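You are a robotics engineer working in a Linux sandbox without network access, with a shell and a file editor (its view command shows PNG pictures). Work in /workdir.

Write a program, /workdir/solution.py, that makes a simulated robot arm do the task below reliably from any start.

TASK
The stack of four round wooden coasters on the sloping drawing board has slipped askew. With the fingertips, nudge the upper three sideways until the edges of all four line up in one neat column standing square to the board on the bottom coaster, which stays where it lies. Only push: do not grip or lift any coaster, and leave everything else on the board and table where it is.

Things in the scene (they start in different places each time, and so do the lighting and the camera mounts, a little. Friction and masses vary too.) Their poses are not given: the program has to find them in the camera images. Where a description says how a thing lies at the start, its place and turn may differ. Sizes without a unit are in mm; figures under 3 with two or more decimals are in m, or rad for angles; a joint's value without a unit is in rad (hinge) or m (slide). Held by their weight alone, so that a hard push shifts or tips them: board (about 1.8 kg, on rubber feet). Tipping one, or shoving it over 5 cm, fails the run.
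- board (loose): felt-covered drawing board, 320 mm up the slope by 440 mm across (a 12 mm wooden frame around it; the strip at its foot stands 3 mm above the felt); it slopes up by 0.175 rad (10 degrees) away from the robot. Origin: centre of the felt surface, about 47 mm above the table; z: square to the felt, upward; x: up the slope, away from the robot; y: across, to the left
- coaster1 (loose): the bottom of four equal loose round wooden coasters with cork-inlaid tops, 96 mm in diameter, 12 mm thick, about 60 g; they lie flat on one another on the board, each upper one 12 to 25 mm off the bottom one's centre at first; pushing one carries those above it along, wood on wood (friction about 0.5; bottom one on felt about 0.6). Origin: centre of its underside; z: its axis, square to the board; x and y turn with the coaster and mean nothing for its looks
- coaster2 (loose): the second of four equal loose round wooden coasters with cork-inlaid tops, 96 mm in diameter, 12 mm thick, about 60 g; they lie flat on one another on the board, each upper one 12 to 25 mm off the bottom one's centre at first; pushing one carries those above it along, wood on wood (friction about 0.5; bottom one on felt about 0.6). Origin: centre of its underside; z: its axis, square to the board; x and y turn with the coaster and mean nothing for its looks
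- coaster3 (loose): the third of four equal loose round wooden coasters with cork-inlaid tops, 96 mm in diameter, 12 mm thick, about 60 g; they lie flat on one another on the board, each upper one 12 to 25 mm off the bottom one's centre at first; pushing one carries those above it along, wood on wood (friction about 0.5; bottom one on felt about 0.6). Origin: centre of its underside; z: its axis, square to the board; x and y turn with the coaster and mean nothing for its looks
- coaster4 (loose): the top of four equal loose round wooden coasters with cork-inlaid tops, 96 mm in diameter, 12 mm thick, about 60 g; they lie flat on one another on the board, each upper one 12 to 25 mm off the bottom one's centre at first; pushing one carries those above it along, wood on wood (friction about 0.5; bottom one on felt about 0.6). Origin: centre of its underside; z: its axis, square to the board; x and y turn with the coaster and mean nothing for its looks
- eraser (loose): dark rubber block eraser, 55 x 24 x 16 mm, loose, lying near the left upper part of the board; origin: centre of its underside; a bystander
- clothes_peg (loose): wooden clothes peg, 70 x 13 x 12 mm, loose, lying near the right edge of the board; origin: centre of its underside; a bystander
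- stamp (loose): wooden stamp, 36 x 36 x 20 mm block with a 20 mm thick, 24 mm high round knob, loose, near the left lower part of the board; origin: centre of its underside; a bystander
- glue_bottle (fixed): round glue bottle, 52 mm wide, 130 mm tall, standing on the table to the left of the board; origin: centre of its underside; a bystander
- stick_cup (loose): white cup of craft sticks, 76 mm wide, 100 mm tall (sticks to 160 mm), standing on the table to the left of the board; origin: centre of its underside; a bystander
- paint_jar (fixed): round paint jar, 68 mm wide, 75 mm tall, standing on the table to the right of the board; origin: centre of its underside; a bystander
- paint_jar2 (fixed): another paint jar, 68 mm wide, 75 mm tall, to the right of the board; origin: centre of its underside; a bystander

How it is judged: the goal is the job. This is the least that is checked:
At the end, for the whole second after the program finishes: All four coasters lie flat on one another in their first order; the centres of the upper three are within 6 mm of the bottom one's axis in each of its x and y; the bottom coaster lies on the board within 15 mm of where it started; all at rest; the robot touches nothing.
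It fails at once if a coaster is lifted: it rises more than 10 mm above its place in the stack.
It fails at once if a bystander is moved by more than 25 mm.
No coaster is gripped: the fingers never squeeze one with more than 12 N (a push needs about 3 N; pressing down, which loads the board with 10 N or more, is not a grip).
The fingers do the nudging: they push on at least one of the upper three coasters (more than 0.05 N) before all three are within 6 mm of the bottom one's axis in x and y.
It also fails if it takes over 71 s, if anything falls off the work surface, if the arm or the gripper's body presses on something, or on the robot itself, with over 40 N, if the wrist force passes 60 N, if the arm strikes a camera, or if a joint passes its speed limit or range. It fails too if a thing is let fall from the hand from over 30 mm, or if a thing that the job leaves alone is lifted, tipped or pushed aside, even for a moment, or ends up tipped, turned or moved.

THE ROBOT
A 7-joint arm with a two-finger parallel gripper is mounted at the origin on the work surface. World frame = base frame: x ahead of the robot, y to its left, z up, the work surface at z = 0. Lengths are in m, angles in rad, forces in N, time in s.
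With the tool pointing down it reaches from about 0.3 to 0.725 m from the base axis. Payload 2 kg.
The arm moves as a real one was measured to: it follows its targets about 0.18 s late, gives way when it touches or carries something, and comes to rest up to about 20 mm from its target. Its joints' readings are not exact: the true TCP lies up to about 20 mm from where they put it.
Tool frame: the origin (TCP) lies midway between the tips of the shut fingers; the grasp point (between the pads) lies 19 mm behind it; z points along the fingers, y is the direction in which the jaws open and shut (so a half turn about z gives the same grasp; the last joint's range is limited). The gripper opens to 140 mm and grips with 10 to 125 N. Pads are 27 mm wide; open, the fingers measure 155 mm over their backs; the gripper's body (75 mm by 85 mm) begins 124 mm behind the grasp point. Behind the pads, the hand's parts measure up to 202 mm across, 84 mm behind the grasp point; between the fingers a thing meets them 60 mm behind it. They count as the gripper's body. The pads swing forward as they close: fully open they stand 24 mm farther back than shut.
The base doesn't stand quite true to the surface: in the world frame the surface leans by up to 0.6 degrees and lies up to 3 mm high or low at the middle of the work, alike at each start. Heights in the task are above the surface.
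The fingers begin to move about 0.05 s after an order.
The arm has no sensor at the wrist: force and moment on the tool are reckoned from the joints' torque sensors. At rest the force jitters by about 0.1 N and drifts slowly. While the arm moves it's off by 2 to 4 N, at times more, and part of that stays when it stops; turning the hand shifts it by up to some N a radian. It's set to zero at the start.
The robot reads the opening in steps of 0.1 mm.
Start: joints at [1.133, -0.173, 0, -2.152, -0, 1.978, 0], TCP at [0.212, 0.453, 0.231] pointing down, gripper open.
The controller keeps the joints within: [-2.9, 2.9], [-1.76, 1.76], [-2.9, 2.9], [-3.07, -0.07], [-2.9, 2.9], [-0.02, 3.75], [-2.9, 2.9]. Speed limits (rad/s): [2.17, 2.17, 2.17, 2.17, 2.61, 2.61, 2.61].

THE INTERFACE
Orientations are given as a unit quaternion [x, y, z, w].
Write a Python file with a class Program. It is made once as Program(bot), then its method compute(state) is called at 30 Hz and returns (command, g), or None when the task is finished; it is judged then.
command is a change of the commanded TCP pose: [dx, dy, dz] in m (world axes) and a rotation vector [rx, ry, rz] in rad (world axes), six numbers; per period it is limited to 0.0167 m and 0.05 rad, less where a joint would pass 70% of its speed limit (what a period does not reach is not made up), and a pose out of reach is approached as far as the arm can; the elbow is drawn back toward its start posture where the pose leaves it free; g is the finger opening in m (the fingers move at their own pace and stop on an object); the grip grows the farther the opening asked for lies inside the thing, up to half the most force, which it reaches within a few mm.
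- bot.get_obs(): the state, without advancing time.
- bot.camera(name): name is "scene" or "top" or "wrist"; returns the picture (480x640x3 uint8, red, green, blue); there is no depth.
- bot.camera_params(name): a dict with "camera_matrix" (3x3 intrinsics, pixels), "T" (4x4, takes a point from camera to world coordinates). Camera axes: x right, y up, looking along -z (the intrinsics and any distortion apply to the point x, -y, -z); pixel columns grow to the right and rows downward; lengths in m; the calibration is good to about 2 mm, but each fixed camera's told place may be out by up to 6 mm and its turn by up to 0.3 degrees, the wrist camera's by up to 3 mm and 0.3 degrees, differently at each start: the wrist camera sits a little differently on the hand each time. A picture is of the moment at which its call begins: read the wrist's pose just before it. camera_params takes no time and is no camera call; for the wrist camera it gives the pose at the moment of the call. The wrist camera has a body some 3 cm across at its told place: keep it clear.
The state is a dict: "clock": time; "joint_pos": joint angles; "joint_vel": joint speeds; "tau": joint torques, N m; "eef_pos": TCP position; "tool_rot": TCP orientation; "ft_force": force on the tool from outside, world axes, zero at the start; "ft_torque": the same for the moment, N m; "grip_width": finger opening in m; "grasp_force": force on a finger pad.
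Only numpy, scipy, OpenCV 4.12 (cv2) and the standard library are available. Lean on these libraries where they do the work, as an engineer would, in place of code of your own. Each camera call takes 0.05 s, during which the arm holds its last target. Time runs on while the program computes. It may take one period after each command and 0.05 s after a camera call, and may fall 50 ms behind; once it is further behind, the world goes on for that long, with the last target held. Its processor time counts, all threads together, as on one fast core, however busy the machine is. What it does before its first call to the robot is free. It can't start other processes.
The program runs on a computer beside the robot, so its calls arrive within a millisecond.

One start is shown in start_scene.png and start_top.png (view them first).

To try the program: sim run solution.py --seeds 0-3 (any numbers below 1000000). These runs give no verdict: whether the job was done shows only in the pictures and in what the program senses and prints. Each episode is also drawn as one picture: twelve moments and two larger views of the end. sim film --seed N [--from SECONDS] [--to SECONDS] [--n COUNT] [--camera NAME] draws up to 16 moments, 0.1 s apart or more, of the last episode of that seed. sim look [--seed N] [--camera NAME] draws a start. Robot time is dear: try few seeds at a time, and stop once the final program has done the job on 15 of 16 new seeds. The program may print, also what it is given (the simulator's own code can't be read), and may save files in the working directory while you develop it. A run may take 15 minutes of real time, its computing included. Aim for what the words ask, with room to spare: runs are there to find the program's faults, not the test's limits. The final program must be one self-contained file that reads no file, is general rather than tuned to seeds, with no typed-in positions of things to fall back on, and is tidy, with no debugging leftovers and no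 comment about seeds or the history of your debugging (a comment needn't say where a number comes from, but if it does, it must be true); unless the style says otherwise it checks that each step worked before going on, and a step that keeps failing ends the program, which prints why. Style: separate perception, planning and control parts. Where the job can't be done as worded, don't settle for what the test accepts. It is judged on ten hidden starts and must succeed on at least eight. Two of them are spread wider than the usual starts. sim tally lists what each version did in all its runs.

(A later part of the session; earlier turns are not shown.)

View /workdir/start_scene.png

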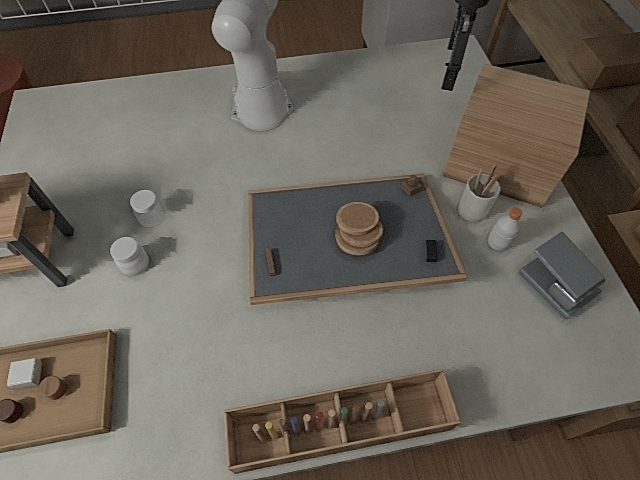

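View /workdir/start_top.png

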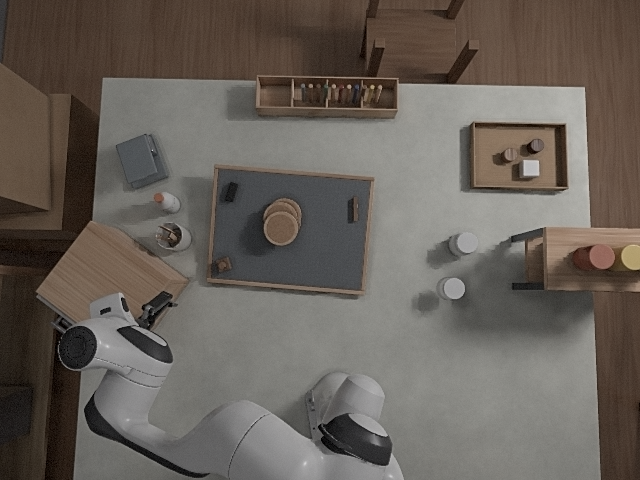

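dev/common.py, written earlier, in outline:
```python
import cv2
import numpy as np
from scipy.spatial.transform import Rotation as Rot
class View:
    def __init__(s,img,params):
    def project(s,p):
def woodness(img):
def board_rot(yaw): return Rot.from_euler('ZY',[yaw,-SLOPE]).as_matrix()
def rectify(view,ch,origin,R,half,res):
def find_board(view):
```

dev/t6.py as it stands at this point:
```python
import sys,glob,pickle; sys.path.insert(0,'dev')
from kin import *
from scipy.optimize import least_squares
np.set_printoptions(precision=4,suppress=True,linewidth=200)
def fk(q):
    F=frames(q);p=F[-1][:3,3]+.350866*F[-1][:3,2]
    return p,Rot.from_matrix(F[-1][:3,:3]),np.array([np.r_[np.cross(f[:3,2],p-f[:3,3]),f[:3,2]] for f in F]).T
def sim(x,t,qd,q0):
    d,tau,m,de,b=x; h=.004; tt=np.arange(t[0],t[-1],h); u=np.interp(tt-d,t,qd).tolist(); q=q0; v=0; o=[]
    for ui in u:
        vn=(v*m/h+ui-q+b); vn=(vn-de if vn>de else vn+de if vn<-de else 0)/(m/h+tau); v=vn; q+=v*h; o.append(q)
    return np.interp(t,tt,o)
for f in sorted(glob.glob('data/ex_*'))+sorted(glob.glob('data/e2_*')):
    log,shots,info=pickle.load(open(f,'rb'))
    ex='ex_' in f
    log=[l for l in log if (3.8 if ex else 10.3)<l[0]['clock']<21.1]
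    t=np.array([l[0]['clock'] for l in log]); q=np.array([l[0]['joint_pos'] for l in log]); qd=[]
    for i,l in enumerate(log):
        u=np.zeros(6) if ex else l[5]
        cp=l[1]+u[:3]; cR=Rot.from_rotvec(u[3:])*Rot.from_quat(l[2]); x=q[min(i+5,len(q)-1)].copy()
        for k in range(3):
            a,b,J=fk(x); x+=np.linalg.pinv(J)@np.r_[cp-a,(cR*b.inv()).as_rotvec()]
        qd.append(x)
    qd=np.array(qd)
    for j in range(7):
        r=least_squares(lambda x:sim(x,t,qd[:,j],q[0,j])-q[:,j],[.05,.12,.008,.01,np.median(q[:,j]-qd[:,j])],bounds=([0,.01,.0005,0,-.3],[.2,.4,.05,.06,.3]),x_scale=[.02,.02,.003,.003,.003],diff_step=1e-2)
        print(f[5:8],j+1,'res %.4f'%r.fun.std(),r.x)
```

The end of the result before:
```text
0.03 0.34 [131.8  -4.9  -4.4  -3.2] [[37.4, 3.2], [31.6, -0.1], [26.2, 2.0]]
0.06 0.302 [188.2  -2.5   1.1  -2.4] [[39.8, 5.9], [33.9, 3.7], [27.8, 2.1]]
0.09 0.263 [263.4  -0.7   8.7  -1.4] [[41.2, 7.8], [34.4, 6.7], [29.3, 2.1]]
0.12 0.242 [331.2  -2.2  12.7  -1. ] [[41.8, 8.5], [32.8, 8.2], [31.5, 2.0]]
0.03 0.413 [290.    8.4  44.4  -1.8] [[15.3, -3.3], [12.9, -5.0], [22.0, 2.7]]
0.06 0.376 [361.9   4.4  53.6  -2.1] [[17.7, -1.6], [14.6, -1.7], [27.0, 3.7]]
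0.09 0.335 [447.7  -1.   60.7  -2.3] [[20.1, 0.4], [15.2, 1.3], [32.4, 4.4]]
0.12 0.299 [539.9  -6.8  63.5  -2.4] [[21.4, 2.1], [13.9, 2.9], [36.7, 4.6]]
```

```bash
cd /workdir; cat > dev/t9.py <<'E'
exec(open('dev/t6.py').read().split("for f in sorted")[0])
from collections import deque
q0=np.array([0.1,-.2,0,-2.55,-.08,2.5,0]); p0,R0,J=fk(q0); Ji=np.linalg.pinv(J); F=frames(q0)
def jac(p,n=7): return np.array([np.r_[np.cross(f[:3,2],p-f[:3,3]),f[:3,2]]*(i<n) for i,f in enumerate(F)]).T
Jf=jac(F[-1][:3,3]+.107*F[-1][:3,2])
K=np.diag([40,30,50,25,35,25,10.])+Jf.T@np.diag([400]*3+[15]*3)@Jf; D=np.diag([4,6,5,5,3,2,1.])+Jf.T@np.diag([37]*3+[2]*3)@Jf
M=np.diag([.3,.3,.3,.3,.1,.1,.1])
for m,p,n in ((3.2,F[2][:3,3],3),(3.6,F[3][:3,3]*.8+.2*F[4][:3,3],4),(1.2,F[4][:3,3]*.7+.3*F[3][:3,3],5),(1.7,F[5][:3,3],6),(2.2,F[6][:3,3]+.14*F[6][:3,2],7)):
    j=jac(p,n)[:3]; M+=m*j.T@j
fr=np.array([.6,1.9,.6,1.6,.9,.9,.4]); h=1/150
A=M/h+D
def simulate(ctrl,ref,N,rng,cmds=None):
    f=fr*rng.uniform(.8,1.2,(N,7)); b=fr*rng.uniform(-1,1,(N,7)); q=np.zeros((N,7)); v=q.copy(); buf=deque([q.copy()]*16,maxlen=16); out=[]
    for r in ref:
        x=q@J.T; out.append(x); qd=ctrl(r,x,v@J.T)@Ji.T
        for k in range(5):
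            buf.append(qd); rhs=v@M/h+(buf[0]-q)@K+b
            for it in range(3):
                for j in range(7):
                    s=rhs[:,j]-v@A[j]+A[j,j]*v[:,j]; v[:,j]=np.sign(s)*np.maximum(abs(s)-f[:,j],0)/A[j,j]
            q=q+h*v
    return np.array(out)
def seg(d,T,hold):
    u=np.arange(1,int(T*30)+1)/int(T*30); u=u*u*(3-2*u); return np.r_[u,np.ones(int(hold*30))][:,None,None]*d
N=40; rng=np.random.default_rng(0); n=np.array([-.17,0,.98,0,0,0]); a=rng.uniform(0,6.3,N); lat=np.c_[np.cos(a)*.98,np.sin(a),np.cos(a)*.17,np.zeros((N,3))]
segs=[seg(0*lat,.3,.9),seg(-.07*n+0*lat,2,.3),seg(.008*lat,.8,.3),seg(.013*n+0*lat,1.5,.8),seg(-.013*n+0*lat,1.,.8)]
ref=[];o=0;marks=[]
for s in segs: ref.append(o+s); o=o+s[-1]; marks.append(sum(len(r) for r in ref))
ref=np.concatenate(ref)
def make(kp,ki,kd,rs,sat=0):
    class C:
        hist=deque([0*ref[0]]*4,maxlen=4); m=0*ref[0]; I=0*ref[0]; es=[]
        def __call__(s,r,x,v):
            dm=.3*(s.hist[0]-s.m); s.m=s.m+dm; s.hist.append(r); e=s.m-x; s.es.append(e); w=np.array([1,1,1,rs,rs,rs])
            ee=e*1; ee[:,:3]+=sat*np.tanh(e[:,:3]/.0007)
            s.I=s.I+ki*w*ee/30
            return r+s.I+kp*w*e+kd*w*(dm*30-v)
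    return C()
if __name__=='__main__':
  for prm in ((1,8,0,.5),(0,0,0,0),(0,2,0,.5),(.5,3,0,.5),(1,4,0,.5),(1,4,0,1),(1,4,0,.2),(1,4,.1,.5),(1.5,5,.15,.5),(2,6,.2,.5),(2,8,.25,.3),(1.5,5,.15,.2),(1.5,4,.15,.3,.001),(1,2.5,.1,.3,.0015)):
    c=make(*prm); X=simulate(c,ref,N,np.random.default_rng(1)); E=np.array(c.es); e=np.linalg.norm(E[...,:3],axis=2)*1000
    print(prm,'end',[float(np.percentile(e[m-1],90).round(1)) for m in marks],'max',[float(np.percentile(e[a:b].max(0),90).round(1)) for a,b in zip([0]+marks,marks)],'rot %.1f'%np.degrees(np.percentile(np.linalg.norm(E[marks[3]-1,:,3:5],axis=1),90)))
E
python3 dev/t9.py
```

```text
(1, 8, 0, 0.5) end [0.0, 12.2, 12.2, 36.2, 211.4] max [0.0, 16.6, 18.5, 54.7, 327.8] rot 2.0
(0, 0, 0, 0) end [0.0, 14.6, 15.3, 12.0, 13.7] max [0.0, 17.5, 15.3, 15.4, 14.3] rot 1.2
(0, 2, 0, 0.5) end [0.0, 1.6, 5.8, 2.8, 9.7] max [0.0, 14.0, 5.9, 9.8, 11.5] rot 0.6
(0.5, 3, 0, 0.5) end [0.0, 1.3, 4.6, 2.6, 3.3] max [0.0, 11.1, 5.3, 8.2, 9.7] rot 0.4
(1, 4, 0, 0.5) end [0.0, 2.2, 4.0, 2.3, 3.2] max [0.0, 9.4, 4.7, 6.4, 8.4] rot 0.4
(1, 4, 0, 1) end [0.0, 2.0, 3.9, 1.8, 2.4] max [0.0, 9.4, 4.9, 5.7, 7.9] rot 0.2
(1, 4, 0, 0.2) end [0.0, 2.9, 3.6, 2.0, 2.5] max [0.0, 9.5, 5.2, 7.3, 9.5] rot 0.8
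(1, 4, 0.1, 0.5) end [0.0, 0.7, 3.7, 2.4, 2.1] max [0.0, 8.3, 4.6, 6.4, 8.0] rot 0.3
(1.5, 5, 0.15, 0.5) end [0.0, 2.5, 2.3, 2.0, 1.6] max [0.0, 7.1, 4.2, 5.2, 6.8] rot 0.3
(2, 6, 0.2, 0.5) end [0.0, 55.9, 1674.8, 3741713.4, 1002355307.8] max [0.0, 63.2, 1997.5, 3755745.8, 1209239130.7] rot 151786.6
(2, 8, 0.25, 0.3) end [0.0, 337.0, 20353.5, 231506422.6, 511309212914.9] max [0.0, 337.0, 22308.1, 258584412.3, 525011820233.1] rot 12572684.6
(1.5, 5, 0.15, 0.2) end [0.0, 2.4, 2.6, 1.8, 1.3] max [0.0, 7.2, 4.3, 6.1, 7.5] rot 0.7
(1.5, 4, 0.15, 0.3, 0.001) end [0.0, 2.6, 2.1, 1.8, 1.1] max [0.0, 7.0, 4.5, 5.9, 7.0] rot 0.5
(1, 2.5, 0.1, 0.3, 0.0015) end [0.0, 0.5, 3.6, 1.6, 3.3] max [0.0, 8.3, 4.2, 7.2, 8.5] rot 0.7
```

```bash
cd /workdir; cat > dev/t10.py <<'E'
import sys,glob,pickle; sys.path.insert(0,'dev')
from common import *
rows=[]
for f in sorted(glob.glob('data/e2_*')):
    log,shots,info=pickle.load(open(f,'rb')); r=[]
    for i,h in ((3,110),(1,37)):
        v=View(shots[i][3],shots[i][2]); u,w=v.project(info[2]+[0,0,.024]).astype(int)
        im=v.img[w-h:w+h,u-h:u+h]; f=im.astype(np.float32); wd=(f[...,0]-f[...,2])/(f[...,0]+f[...,2]+10)
        r+=[cv2.resize(x,(480,480),interpolation=cv2.INTER_NEAREST) for x in (im[...,::-1],cv2.applyColorMap(np.clip((wd+.1)*600,0,255).astype(np.uint8),cv2.COLORMAP_TURBO))]
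    rows.append(np.hstack(r))
    im=shots[4][3]; 
    print(im[290,165:200].T)
cv2.imwrite('m.png',np.vstack(rows))
E
python3 dev/t10.py
```

View /workdir/m.png

```text
[[124 124 123 120 118 122 121 118 119 118 118 119 122 122 119 115 115 115
  113 112 116 152 186 174 176 177 177 178 178 180 181 178 172 169 162]
 [125 125 124 121 118 123 121 119 119 119 119 119 122 122 119 115 114 115
  111 108 108 139 169 154 154 153 153 154 154 156 157 153 148 146 139]
 [131 131 129 126 123 128 127 124 124 124 124 124 127 127 124 120 119 118
  114 108 105 130 156 136 134 132 131 132 132 134 135 132 128 126 120]]
[[125 123 125 124 121 120 121 122 120 118 120 119 118 119 116 112 114 117
  118 113 114 114 111 114 113 114 115 146 184 179 184 186 191 188 190]
 [128 126 128 127 124 122 124 124 122 120 122 122 120 121 118 114 116 119
  120 115 116 116 113 116 114 113 109 135 168 160 162 162 167 163 165]
 [131 129 131 130 127 125 127 127 125 123 125 124 123 124 121 117 118 121
  123 117 119 118 116 118 115 111 104 125 153 140 140 139 143 139 141]]
[[116 121 117 118 114 114 114 113 112 115 112 110 119 162 200 192 192 194
  196 194 189 182 172 177 187 199 187 146 136 138 137 158 208 229 213]
 [117 121 117 119 114 114 114 113 112 114 110 105 110 148 181 170 169 170
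  172 170 165 158 148 153 163 175 162 122 111 113 112 133 184 205 190]
 [122 127 123 124 120 120 120 118 117 118 112 104 104 136 164 148 145 145
  147 146 141 133 124 129 140 153 141 101  92  94  92 112 161 181 164]]
```

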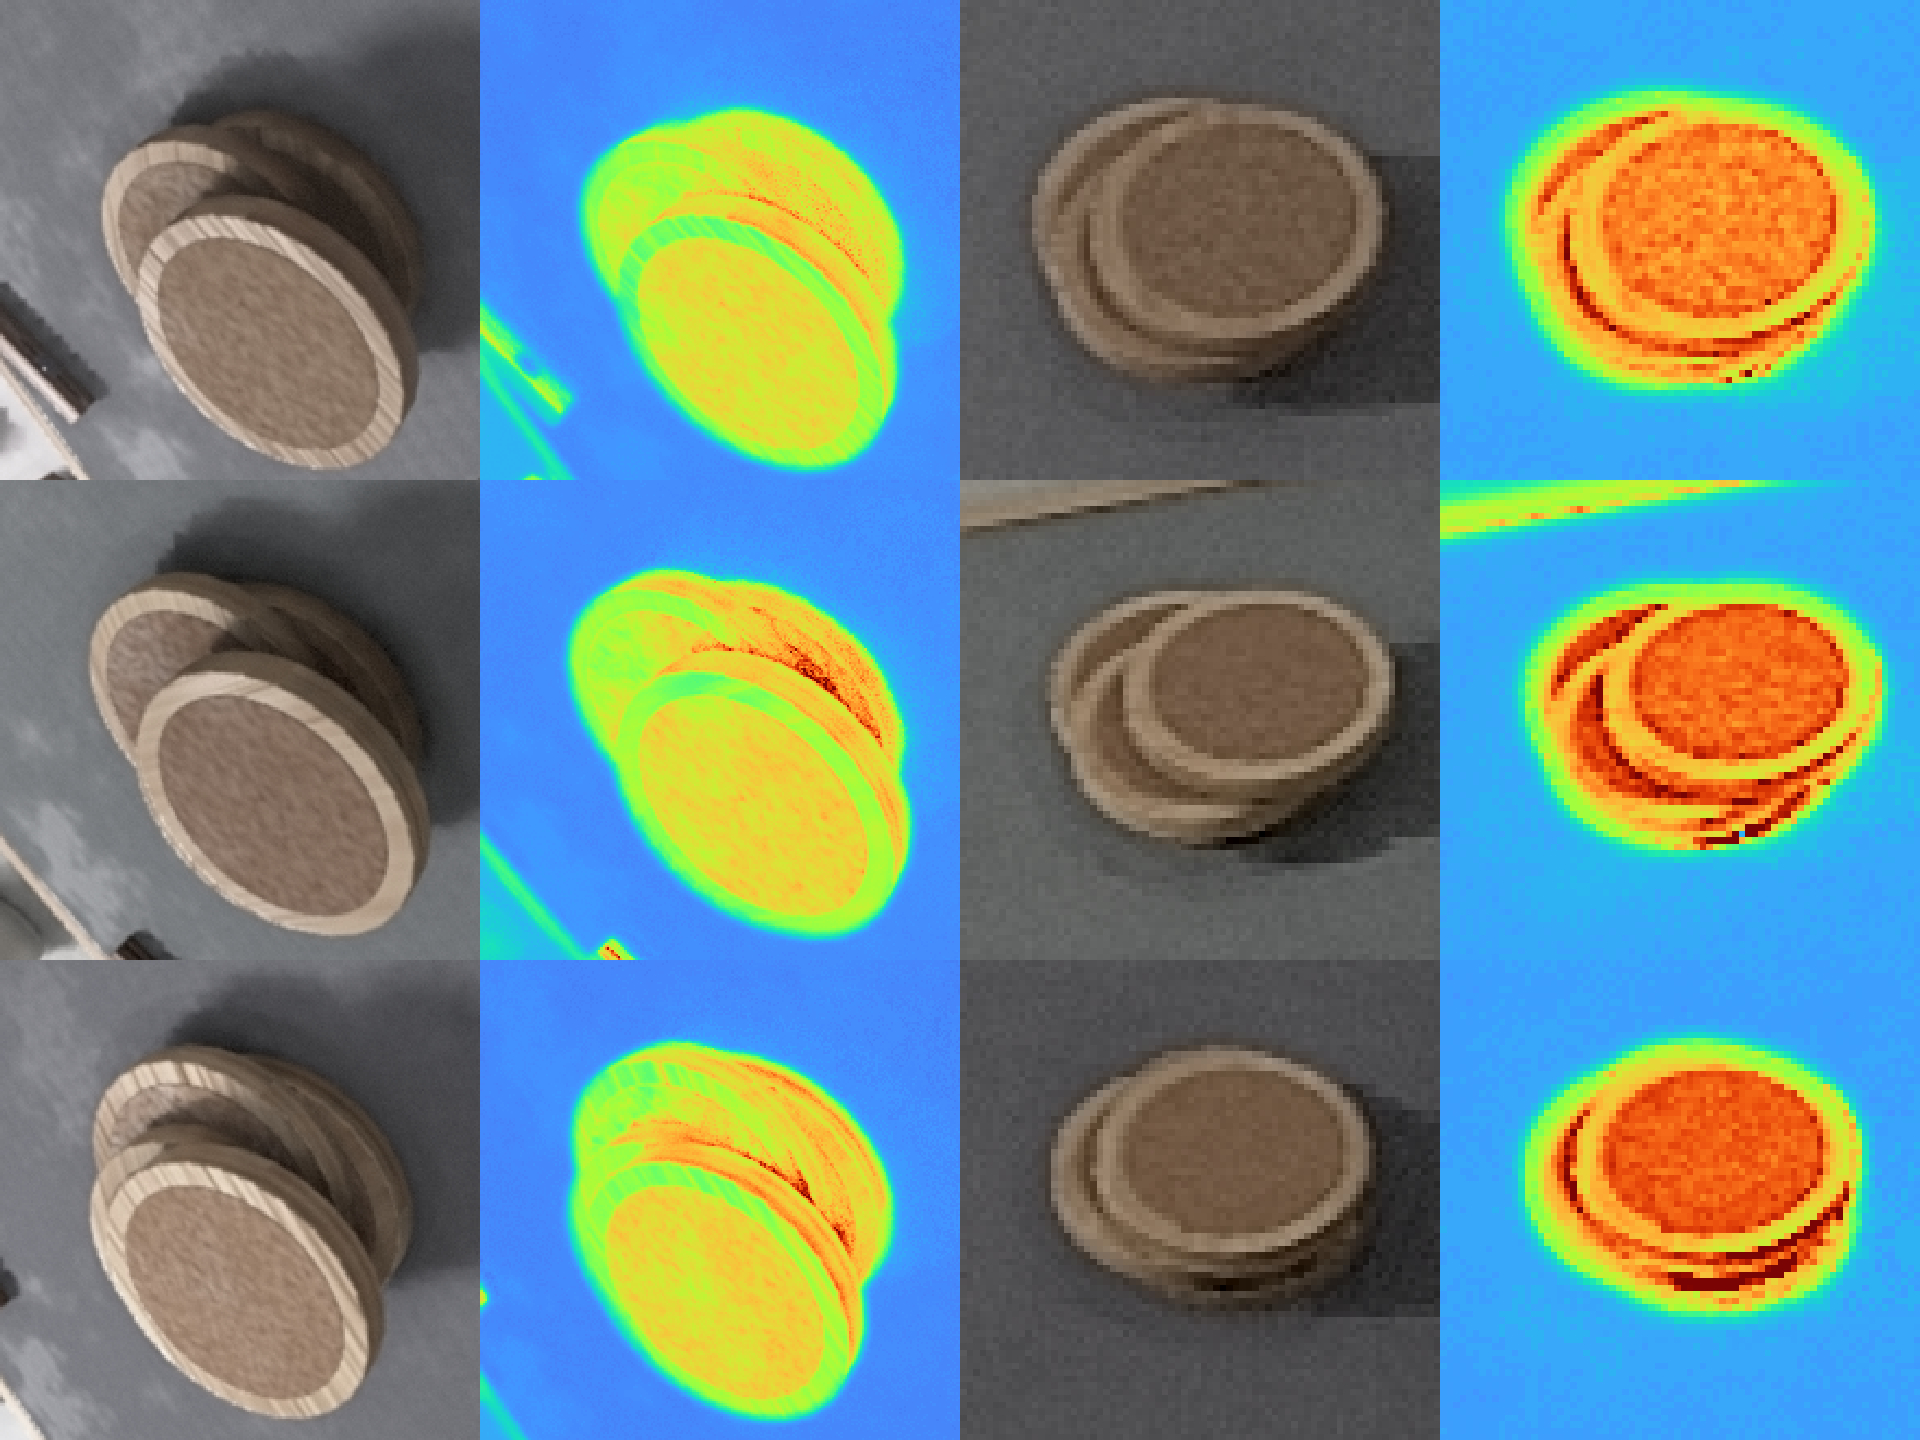

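```bash
cd /workdir; cat > dev/fit.py <<'E'
from common import *
from scipy.optimize import least_squares
from scipy.ndimage import map_coordinates,gaussian_filter1d
RAD=.048;TH=.012
def outline(v,centre,n=160):
    w=woodness(v.img); u=v.project(centre); scale=v.K[0,0]/np.linalg.norm(centre-v.T[:3,3])
    r=int(.11*scale); x0,y0=max(int(u[0])-r,0),max(int(u[1])-r,0); roi=w[y0:int(u[1])+r,x0:int(u[0])+r]
    thr,mask=cv2.threshold(np.clip((roi+.15)*600,0,255).astype(np.uint8),0,1,cv2.THRESH_OTSU)
    k=int(.012*scale)*2+1
    mask=cv2.morphologyEx(mask,cv2.MORPH_OPEN,cv2.getStructuringElement(cv2.MORPH_ELLIPSE,(k,k)))
    cs,_=cv2.findContours(mask,cv2.RETR_EXTERNAL,cv2.CHAIN_APPROX_NONE,offset=(x0,y0))
    c=max(cs,key=lambda c:cv2.pointPolygonTest(c,tuple(map(float,u)),True))[:,0].astype(float)
    c=gaussian_filter1d(c,3,axis=0,mode='wrap'); t=np.roll(c,-1,0)-np.roll(c,1,0); nrm=np.c_[-t[:,1],t[:,0]]/np.linalg.norm(t,axis=1)[:,None]
    s=np.arange(-4,4.01,.25); P=c[:,None]+s[:,None]*nrm[:,None]
    f=v.img.astype(np.float32); ch=cv2.GaussianBlur(f[...,0]-f[...,2],(0,0),1.)
    g=-np.gradient(gaussian_filter1d(map_coordinates(ch,[P[...,1],P[...,0]],order=1),1.5,axis=0,mode='wrap'),axis=1)
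    g=np.clip(g-.6*g.max(1,keepdims=True),0,None)+1e-9; e=c+((g@s)/g.sum(1))[:,None]*nrm
    return e[np.linspace(0,len(e)-1,n).astype(int)]
def rays(v,px,o,B):
    d=np.c_[(px[:,0]-v.K[0,2])/v.K[0,0],-(px[:,1]-v.K[1,2])/v.K[1,1],-np.ones(len(px))]@v.T[:3,:3].T@B
    return (v.T[:3,3]-o)@B,d[:,:2]/-d[:,2:]
def miss(eye,sl,base,off):
    mid=(np.arange(4)+.5)*TH+base[2]
    a=eye[:2]+sl[:,None]*(eye[2]-mid)[:,None]-base[:2]-off
    t=np.clip(-(a*sl[:,None]).sum(-1)/(sl*sl).sum(-1)[:,None],-TH/2,TH/2)
    return np.linalg.norm(a+t[...,None]*sl[:,None],axis=-1)-RAD
def fit(rs,x0,prior=.0002/.004):
    def res(x):
        off=np.r_[0,0,x[:6]].reshape(4,2); b=x[6:].reshape(-1,3)
        return np.concatenate([miss(e,s,bb,off).min(1) for (e,s),bb in zip(rs,b)]+[prior*(b-b.mean(0)).ravel()])*1000
    return least_squares(res,x0,loss='soft_l1',f_scale=.5,x_scale=.001,max_nfev=30)
E
cat > dev/t11.py <<'E'
import sys,glob,pickle,time; sys.path.insert(0,'dev')
from fit import *
np.set_printoptions(precision=1,suppress=True,linewidth=200)
rows=[];rng=np.random.default_rng(0)
for f in sorted(glob.glob('data/e2_*')):
    log,shots,(o,yaw,c)=pickle.load(open(f,'rb')); B=board_rot(yaw)
    V=[View(s[3],s[2]) for s in shots]; px={i:outline(V[i],c+.024*B[:,2]) for i in (0,1,3,4,5,6,7,8,9,10)}; R={i:rays(V[i],px[i],c,B) for i in px}
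    for ids in ((3,4,5),(3,4),(3,4,1),(3,4,5,6,7,8,9,10)):
        t=time.time(); sols=[]
        for k in range(12 if len(ids)<5 else 4):
            r=fit([R[i] for i in ids],np.r_[rng.normal(0,.012,6),np.zeros(3*len(ids))]); sols.append(r)
        sols.sort(key=lambda r:r.cost); r=sols[0]
        print(ids,r.x[:6]*1000,np.array([s.cost for s in sols[:7]]),'%.1fs'%(time.time()-t)); print('    ',(r.x[6:].reshape(-1,3)*1000).round(1).tolist())
    row=[]
    for k,i in enumerate((3,4,5)):
        u=V[i].project(c+.024*B[:,2]).astype(int)-150; im=cv2.resize(V[i].img[u[1]:u[1]+300,u[0]:u[0]+300,::-1],None,fx=2,fy=2); im=cv2.copyMakeBorder(im,0,600-im.shape[0],0,0,0)
        a=np.linspace(0,6.283,70); off=np.r_[0,0,r.x[:6]].reshape(4,2)
        for j,col in enumerate(((0,0,255),(0,255,0),(255,0,0),(0,255,255))):
          for z in ((0,1) if j==0 else (j+1,)):
            P=c+(np.c_[off[j,0]+RAD*np.cos(a),off[j,1]+RAD*np.sin(a),0*a+z*TH]+r.x[6+3*k:9+3*k])@B.T
            for p in (V[i].project(P)-u)*2+.5: cv2.circle(im,tuple(np.round(p).astype(int)),1,col,-1)
        row.append(im)
    rows.append(np.hstack(row))
cv2.imwrite('m.png',np.vstack(rows))
E
python3 dev/t11.py
```

View /workdir/m.png

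```text
(3, 4, 5) [ -8.1 -17.7  18.6  -6.7  14.9   6. ] [ 23.   23.   23.   23.   23.   23.  374.2] 1.7s
     [[15.6, 1.5, 2.0], [10.4, 1.0, 2.0], [1.4, -2.6, -6.7]]
(3, 4) [ -7.8 -17.4  17.8  -6.6  14.5   6.3] [ 13.2  13.2  13.2  13.2  13.2  77.6 127.8] 0.9s
     [[15.5, 2.0, 2.7], [10.2, 0.9, 2.7]]
(3, 4, 1) [ -7.3 -17.   19.   -6.   15.    7.1] [ 53.8 176.9 190.2 291.  291.1 291.1 291.8] 1.8s
     [[14.9, 2.2, 3.2], [9.8, 0.3, 2.3], [-12.0, 2.8, -5.5]]
(3, 4, 5, 6, 7, 8, 9, 10) [ -8.2 -17.7  17.9  -6.8  14.5   6.5] [ 39.7  39.7  40.  655.4] 2.4s
     [[15.6, 1.8, 2.5], [10.6, 0.9, 2.1], [1.8, -2.6, -6.9], [9.8, -0.3, 2.1], [9.4, 0.1, 2.0], [9.3, 0.0, 1.9], [9.5, -0.3, 2.0], [11.8, 0.9, 1.9]]
(3, 4, 5) [-17.7 -10.3  16.6  -8.   13.1  13.3] [ 23.3  23.3  23.3 342.2 453.3 486.1 500. ] 1.6s
     [[12.3, 3.9, 5.5], [6.9, 2.1, 7.2], [-1.5, -3.4, -2.2]]
(3, 4) [-17.1  -9.5  16.2  -7.   12.6  13.8] [ 14.8  14.8  14.8  17.8 194.  194.1 194.1] 0.9s
     [[12.0, 5.2, 7.0], [6.5, 1.4, 8.8]]
(3, 4, 1) [-16.3  -9.7  17.8  -7.3  14.3  14.9] [ 53.1  53.1  53.1  53.1  53.1 282.3 329.3] 1.5s
     [[11.1, 4.2, 6.1], [5.9, 1.0, 6.3], [-16.1, 5.7, -10.8]]
(3, 4, 5, 6, 7, 8, 9, 10) [34.8  2.7 31.5 25.4 25.6 15. ] [524.5 639.4 743.7 747. ] 2.5s
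     [[-4.9, -7.8, 3.5], [-10.5, -9.2, 16.7], [-17.0, -9.1, 1.6], [-11.7, -9.5, 16.7], [-12.0, -8.8, 17.2], [-12.2, -8.9, 17.1], [-11.9, -9.4, 17.2], [-10.0, -10.1, 17.5]]
(3, 4, 5) [-13.1  -8.3   8.  -16.7  13.3  -0.6] [24.9 24.9 24.9 24.9 24.9 24.9 24.9] 1.7s
     [[8.4, 3.5, 5.1], [3.3, 3.8, 5.8], [-6.8, -1.3, 0.1]]
(3, 4) [-12.6  -7.7   7.6 -15.7  12.7   0. ] [15.3 15.3 15.3 15.3 15.3 15.4 16. ] 1.0s
     [[7.9, 4.4, 6.3], [2.8, 3.2, 7.5]]
(3, 4, 1) [-12.3  -7.3   8.6 -15.5  13.3   0.7] [ 34.8  34.8  34.8  34.8  34.8 218.6 218.7] 1.7s
     [[7.4, 4.5, 6.8], [2.5, 2.8, 6.8], [-19.9, 7.6, -5.9]]
(3, 4, 5, 6, 7, 8, 9, 10) [-13.   -8.5   7.8 -16.8  13.1  -0.1] [ 39.1  39.1 588.  673.6] 2.3s
     [[8.3, 3.7, 5.4], [3.3, 3.7, 5.7], [-6.8, -0.9, -0.4], [0.8, 3.9, 6.0], [0.5, 4.4, 6.0], [0.4, 4.2, 5.8], [0.6, 3.9, 5.9], [4.7, 1.5, 5.8]]
```

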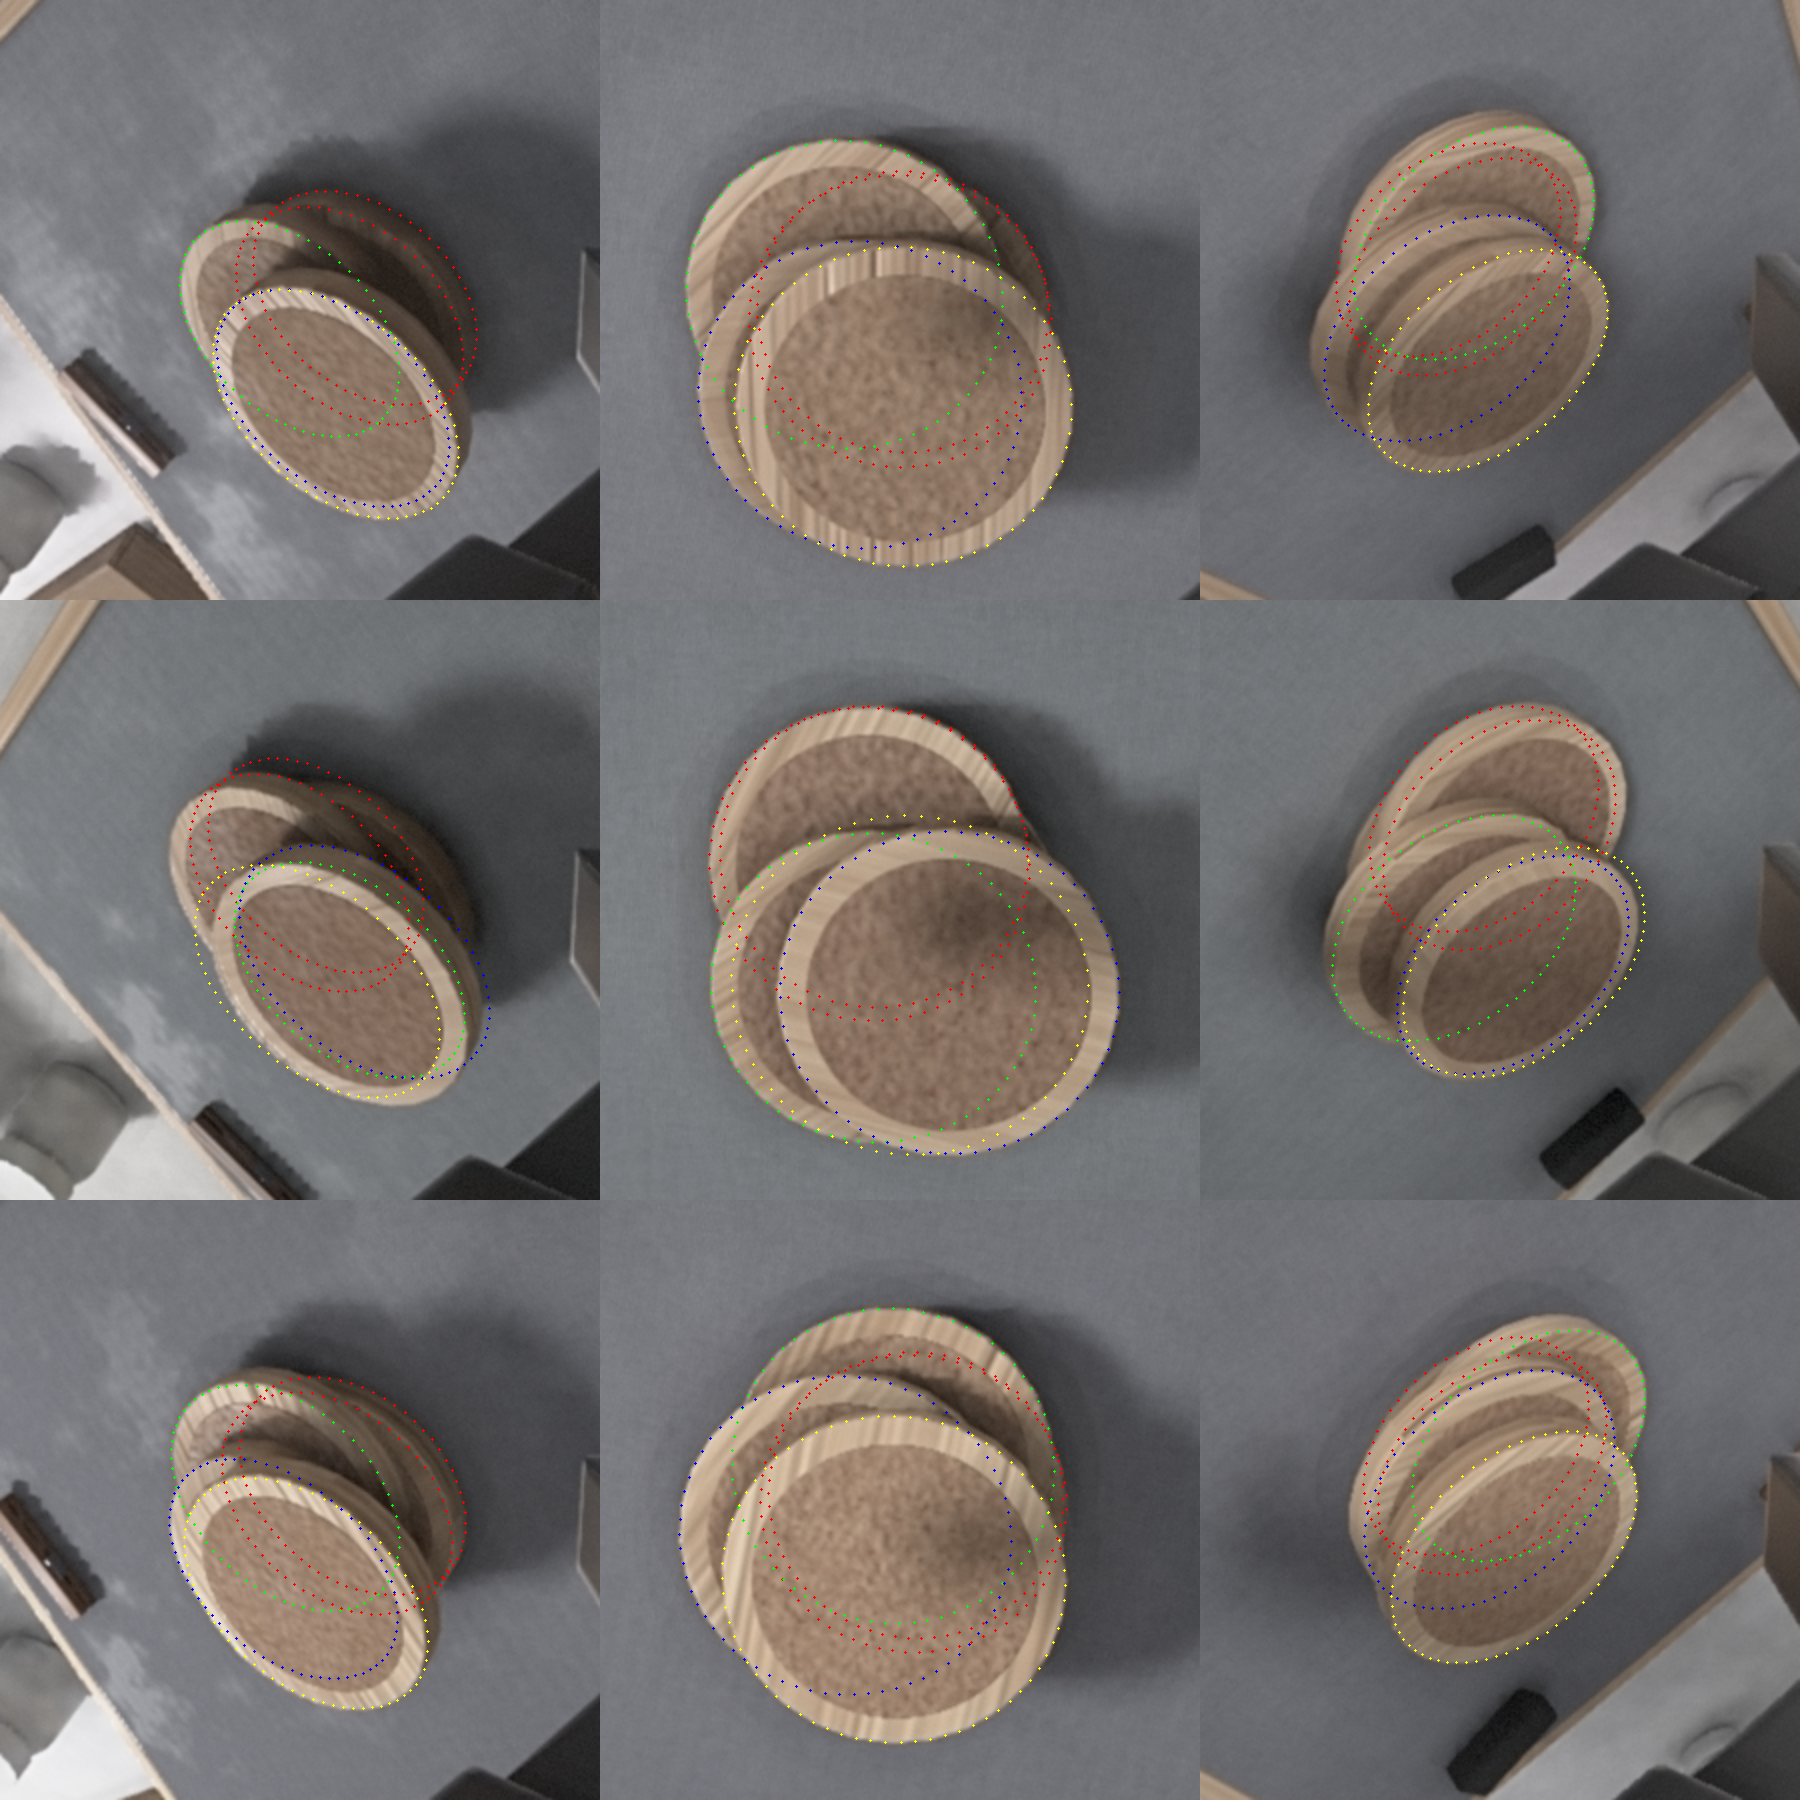

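```bash
cd /workdir; cat > dev/t12.py <<'E'
import sys,glob,pickle,time; sys.path.insert(0,'dev')
from fit import *
np.set_printoptions(precision=2,suppress=True,linewidth=200)
rows=[]
for f in sorted(glob.glob('data/e2_*')):
    log,shots,(o,yaw,c)=pickle.load(open(f,'rb')); B=board_rot(yaw)
    s=np.linspace(-.95,.95,60); hx,hy=.166,.226
    P=np.r_[np.c_[s*hx,0*s+hy,0*s],np.c_[s*hx,0*s-hy,0*s],np.c_[0*s+hx,s*hy,0*s],np.c_[0*s-hx,s*hy,0*s+.003]]
    N=np.repeat([[0,1,0],[0,1,0],[1,0,0],[1,0,0]],60,0)
    for i in (0,1,3,4,5,6,10):
        v=View(shots[i][3],shots[i][2]); fl=v.img.astype(np.float32); ch=fl[...,0]-fl[...,2]; x=np.zeros(6); x[0]=.015*(i>1)
        W=lambda x,P:o+(Rot.from_rotvec(x[3:]).apply(P)+x[:3])@B.T
        for span in (.025,.012,.008):
            t=np.arange(-span,span,.00025); prof=[]
            for d in (-.011,-.003,.003,.011):
                uv=v.project(W(x,(P[:,None]+(t+d)[:,None]*N[:,None]).reshape(-1,3))); prof.append(map_coordinates(ch,uv.T[::-1],order=1,cval=np.nan).reshape(240,-1))
            sc=gaussian_filter1d(prof[1]+prof[2]-prof[0]-prof[3],8,axis=1); ok=np.isfinite(sc).all(1); sc=np.nan_to_num(sc); ok&=sc.max(1)>25
            g=np.clip(sc-.7*sc.max(1,keepdims=True),0,None)+1e-9; Q=P+((g@t)/g.sum(1))[:,None]*N
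            uv=v.project(W(x,Q)); tg=v.project(W(x,Q+.001*N[:,[1,0,2]]))-uv; nr=np.c_[tg[:,1],-tg[:,0]]/np.linalg.norm(tg,axis=1)[:,None]
            r=least_squares(lambda x:np.r_[((v.project(W(x,P))-uv)*nr).sum(1)[ok],x[:3]*20,x[3:]*10],x,loss='cauchy',f_scale=.7,x_scale=.01); x=r.x
        print(i,x[:3]*1000,np.degrees(x[3:]),ok.reshape(4,60).sum(1),np.median(abs(r.fun)).round(2))
    m=np.mean([shots[i][3] for i in (3,4,5)],0).astype(np.uint8)
    rows.append(np.hstack([cv2.resize(np.clip(im[255:375,a:a+110,::-1]*1.6,0,255).astype(np.uint8),None,fx=4,fy=4,interpolation=cv2.INTER_CUBIC) for im in (shots[4][3],m) for a in (50,410)]))
cv2.imwrite('m.png',np.vstack(rows))
v=View(shots[4][3],shots[4][2]);st=shots[4][1];R=Rot.from_quat(st['tool_rot'])
print(v.project(st['eef_pos']+R.apply([[x,y,-.024] for y in(.07,-.07) for x in (-.0135,.0135)])))
E
python3 dev/t12.py
```

View /workdir/m.png

```text
0 [ 2.16 -1.56 -3.88] [-0.17  0.97 -0.13] [50 58 60 60] 0.03
1 [5.79 0.39 3.17] [-0.05  0.93  0.24] [60 60 60 56] 0.05
3 [24.03  2.13  4.21] [-0.48 -1.41  0.09] [ 0 40  6 41] 0.06
4 [ 0.   -3.16 -2.3 ] [-0.12  0.07 -0.1 ] [1 0 0 0] 0.02
5 [-59.49   4.07  62.98] [ -1.21 -41.2   -0.23] [ 0 12 24 47] 0.11
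6 [18.68  2.95  2.25] [ 0.67 -0.29 -0.62] [ 0  0 13 28] 0.05
10 [32.99 31.59 11.34] [ 1.05  9.05 -0.8 ] [ 0 12  2  9] 0.2
0 [ 0.12 -1.76  4.48] [0.06 0.2  0.29] [54 59 60 60] 0.04
1 [ 1.6   2.62 -0.38] [-0.04  0.77  0.41] [60 60 60 53] 0.05
3 [13.7  -4.48  3.19] [-0.16 -1.35  0.02] [ 0 43  0 46] 0.05
4 [0. 0. 0.] [0. 0. 0.] [0 0 0 0] 0.0
5 [  0.79 -12.2   -0.02] [-0.91  0.56 -0.44] [28  0  9 45] 0.05
6 [ 7.9  -0.7   6.22] [-0.26 -1.52 -0.33] [ 8  0  9 30] 0.07
10 [10.11 -0.15  4.72] [ 0.03 -0.24 -0.42] [ 0  0  1 17] 0.05
0 [-0.63  1.07  4.84] [-0.04  0.29 -0.01] [59 60 60 60] 0.04
1 [-8.86  3.5  -0.12] [ 0.22  0.93 -0.13] [60 60 60 54] 0.05
3 [10.08 -0.31  5.21] [-0.03 -1.53 -0.33] [ 4 58  0 42] 0.1
4 [ 5.35 -2.72  5.75] [ 0.19 -0.84 -0.78] [19  0 12  8] 0.09
5 [-4.36 -9.51  1.97] [-1.5   0.61 -0.45] [42  0 22 43] 0.05
6 [-5.15  8.27  2.99] [-0.33 -6.23 -0.67] [ 6  0 16 26] 0.05
10 [-1.14 -4.39 -5.66] [ 3.13 -3.48 -2.17] [6 0 4 8] 0.08
[[119.41 274.53]
 [124.95 333.06]
 [443.03 274.43]
 [439.9  332.94]]
```

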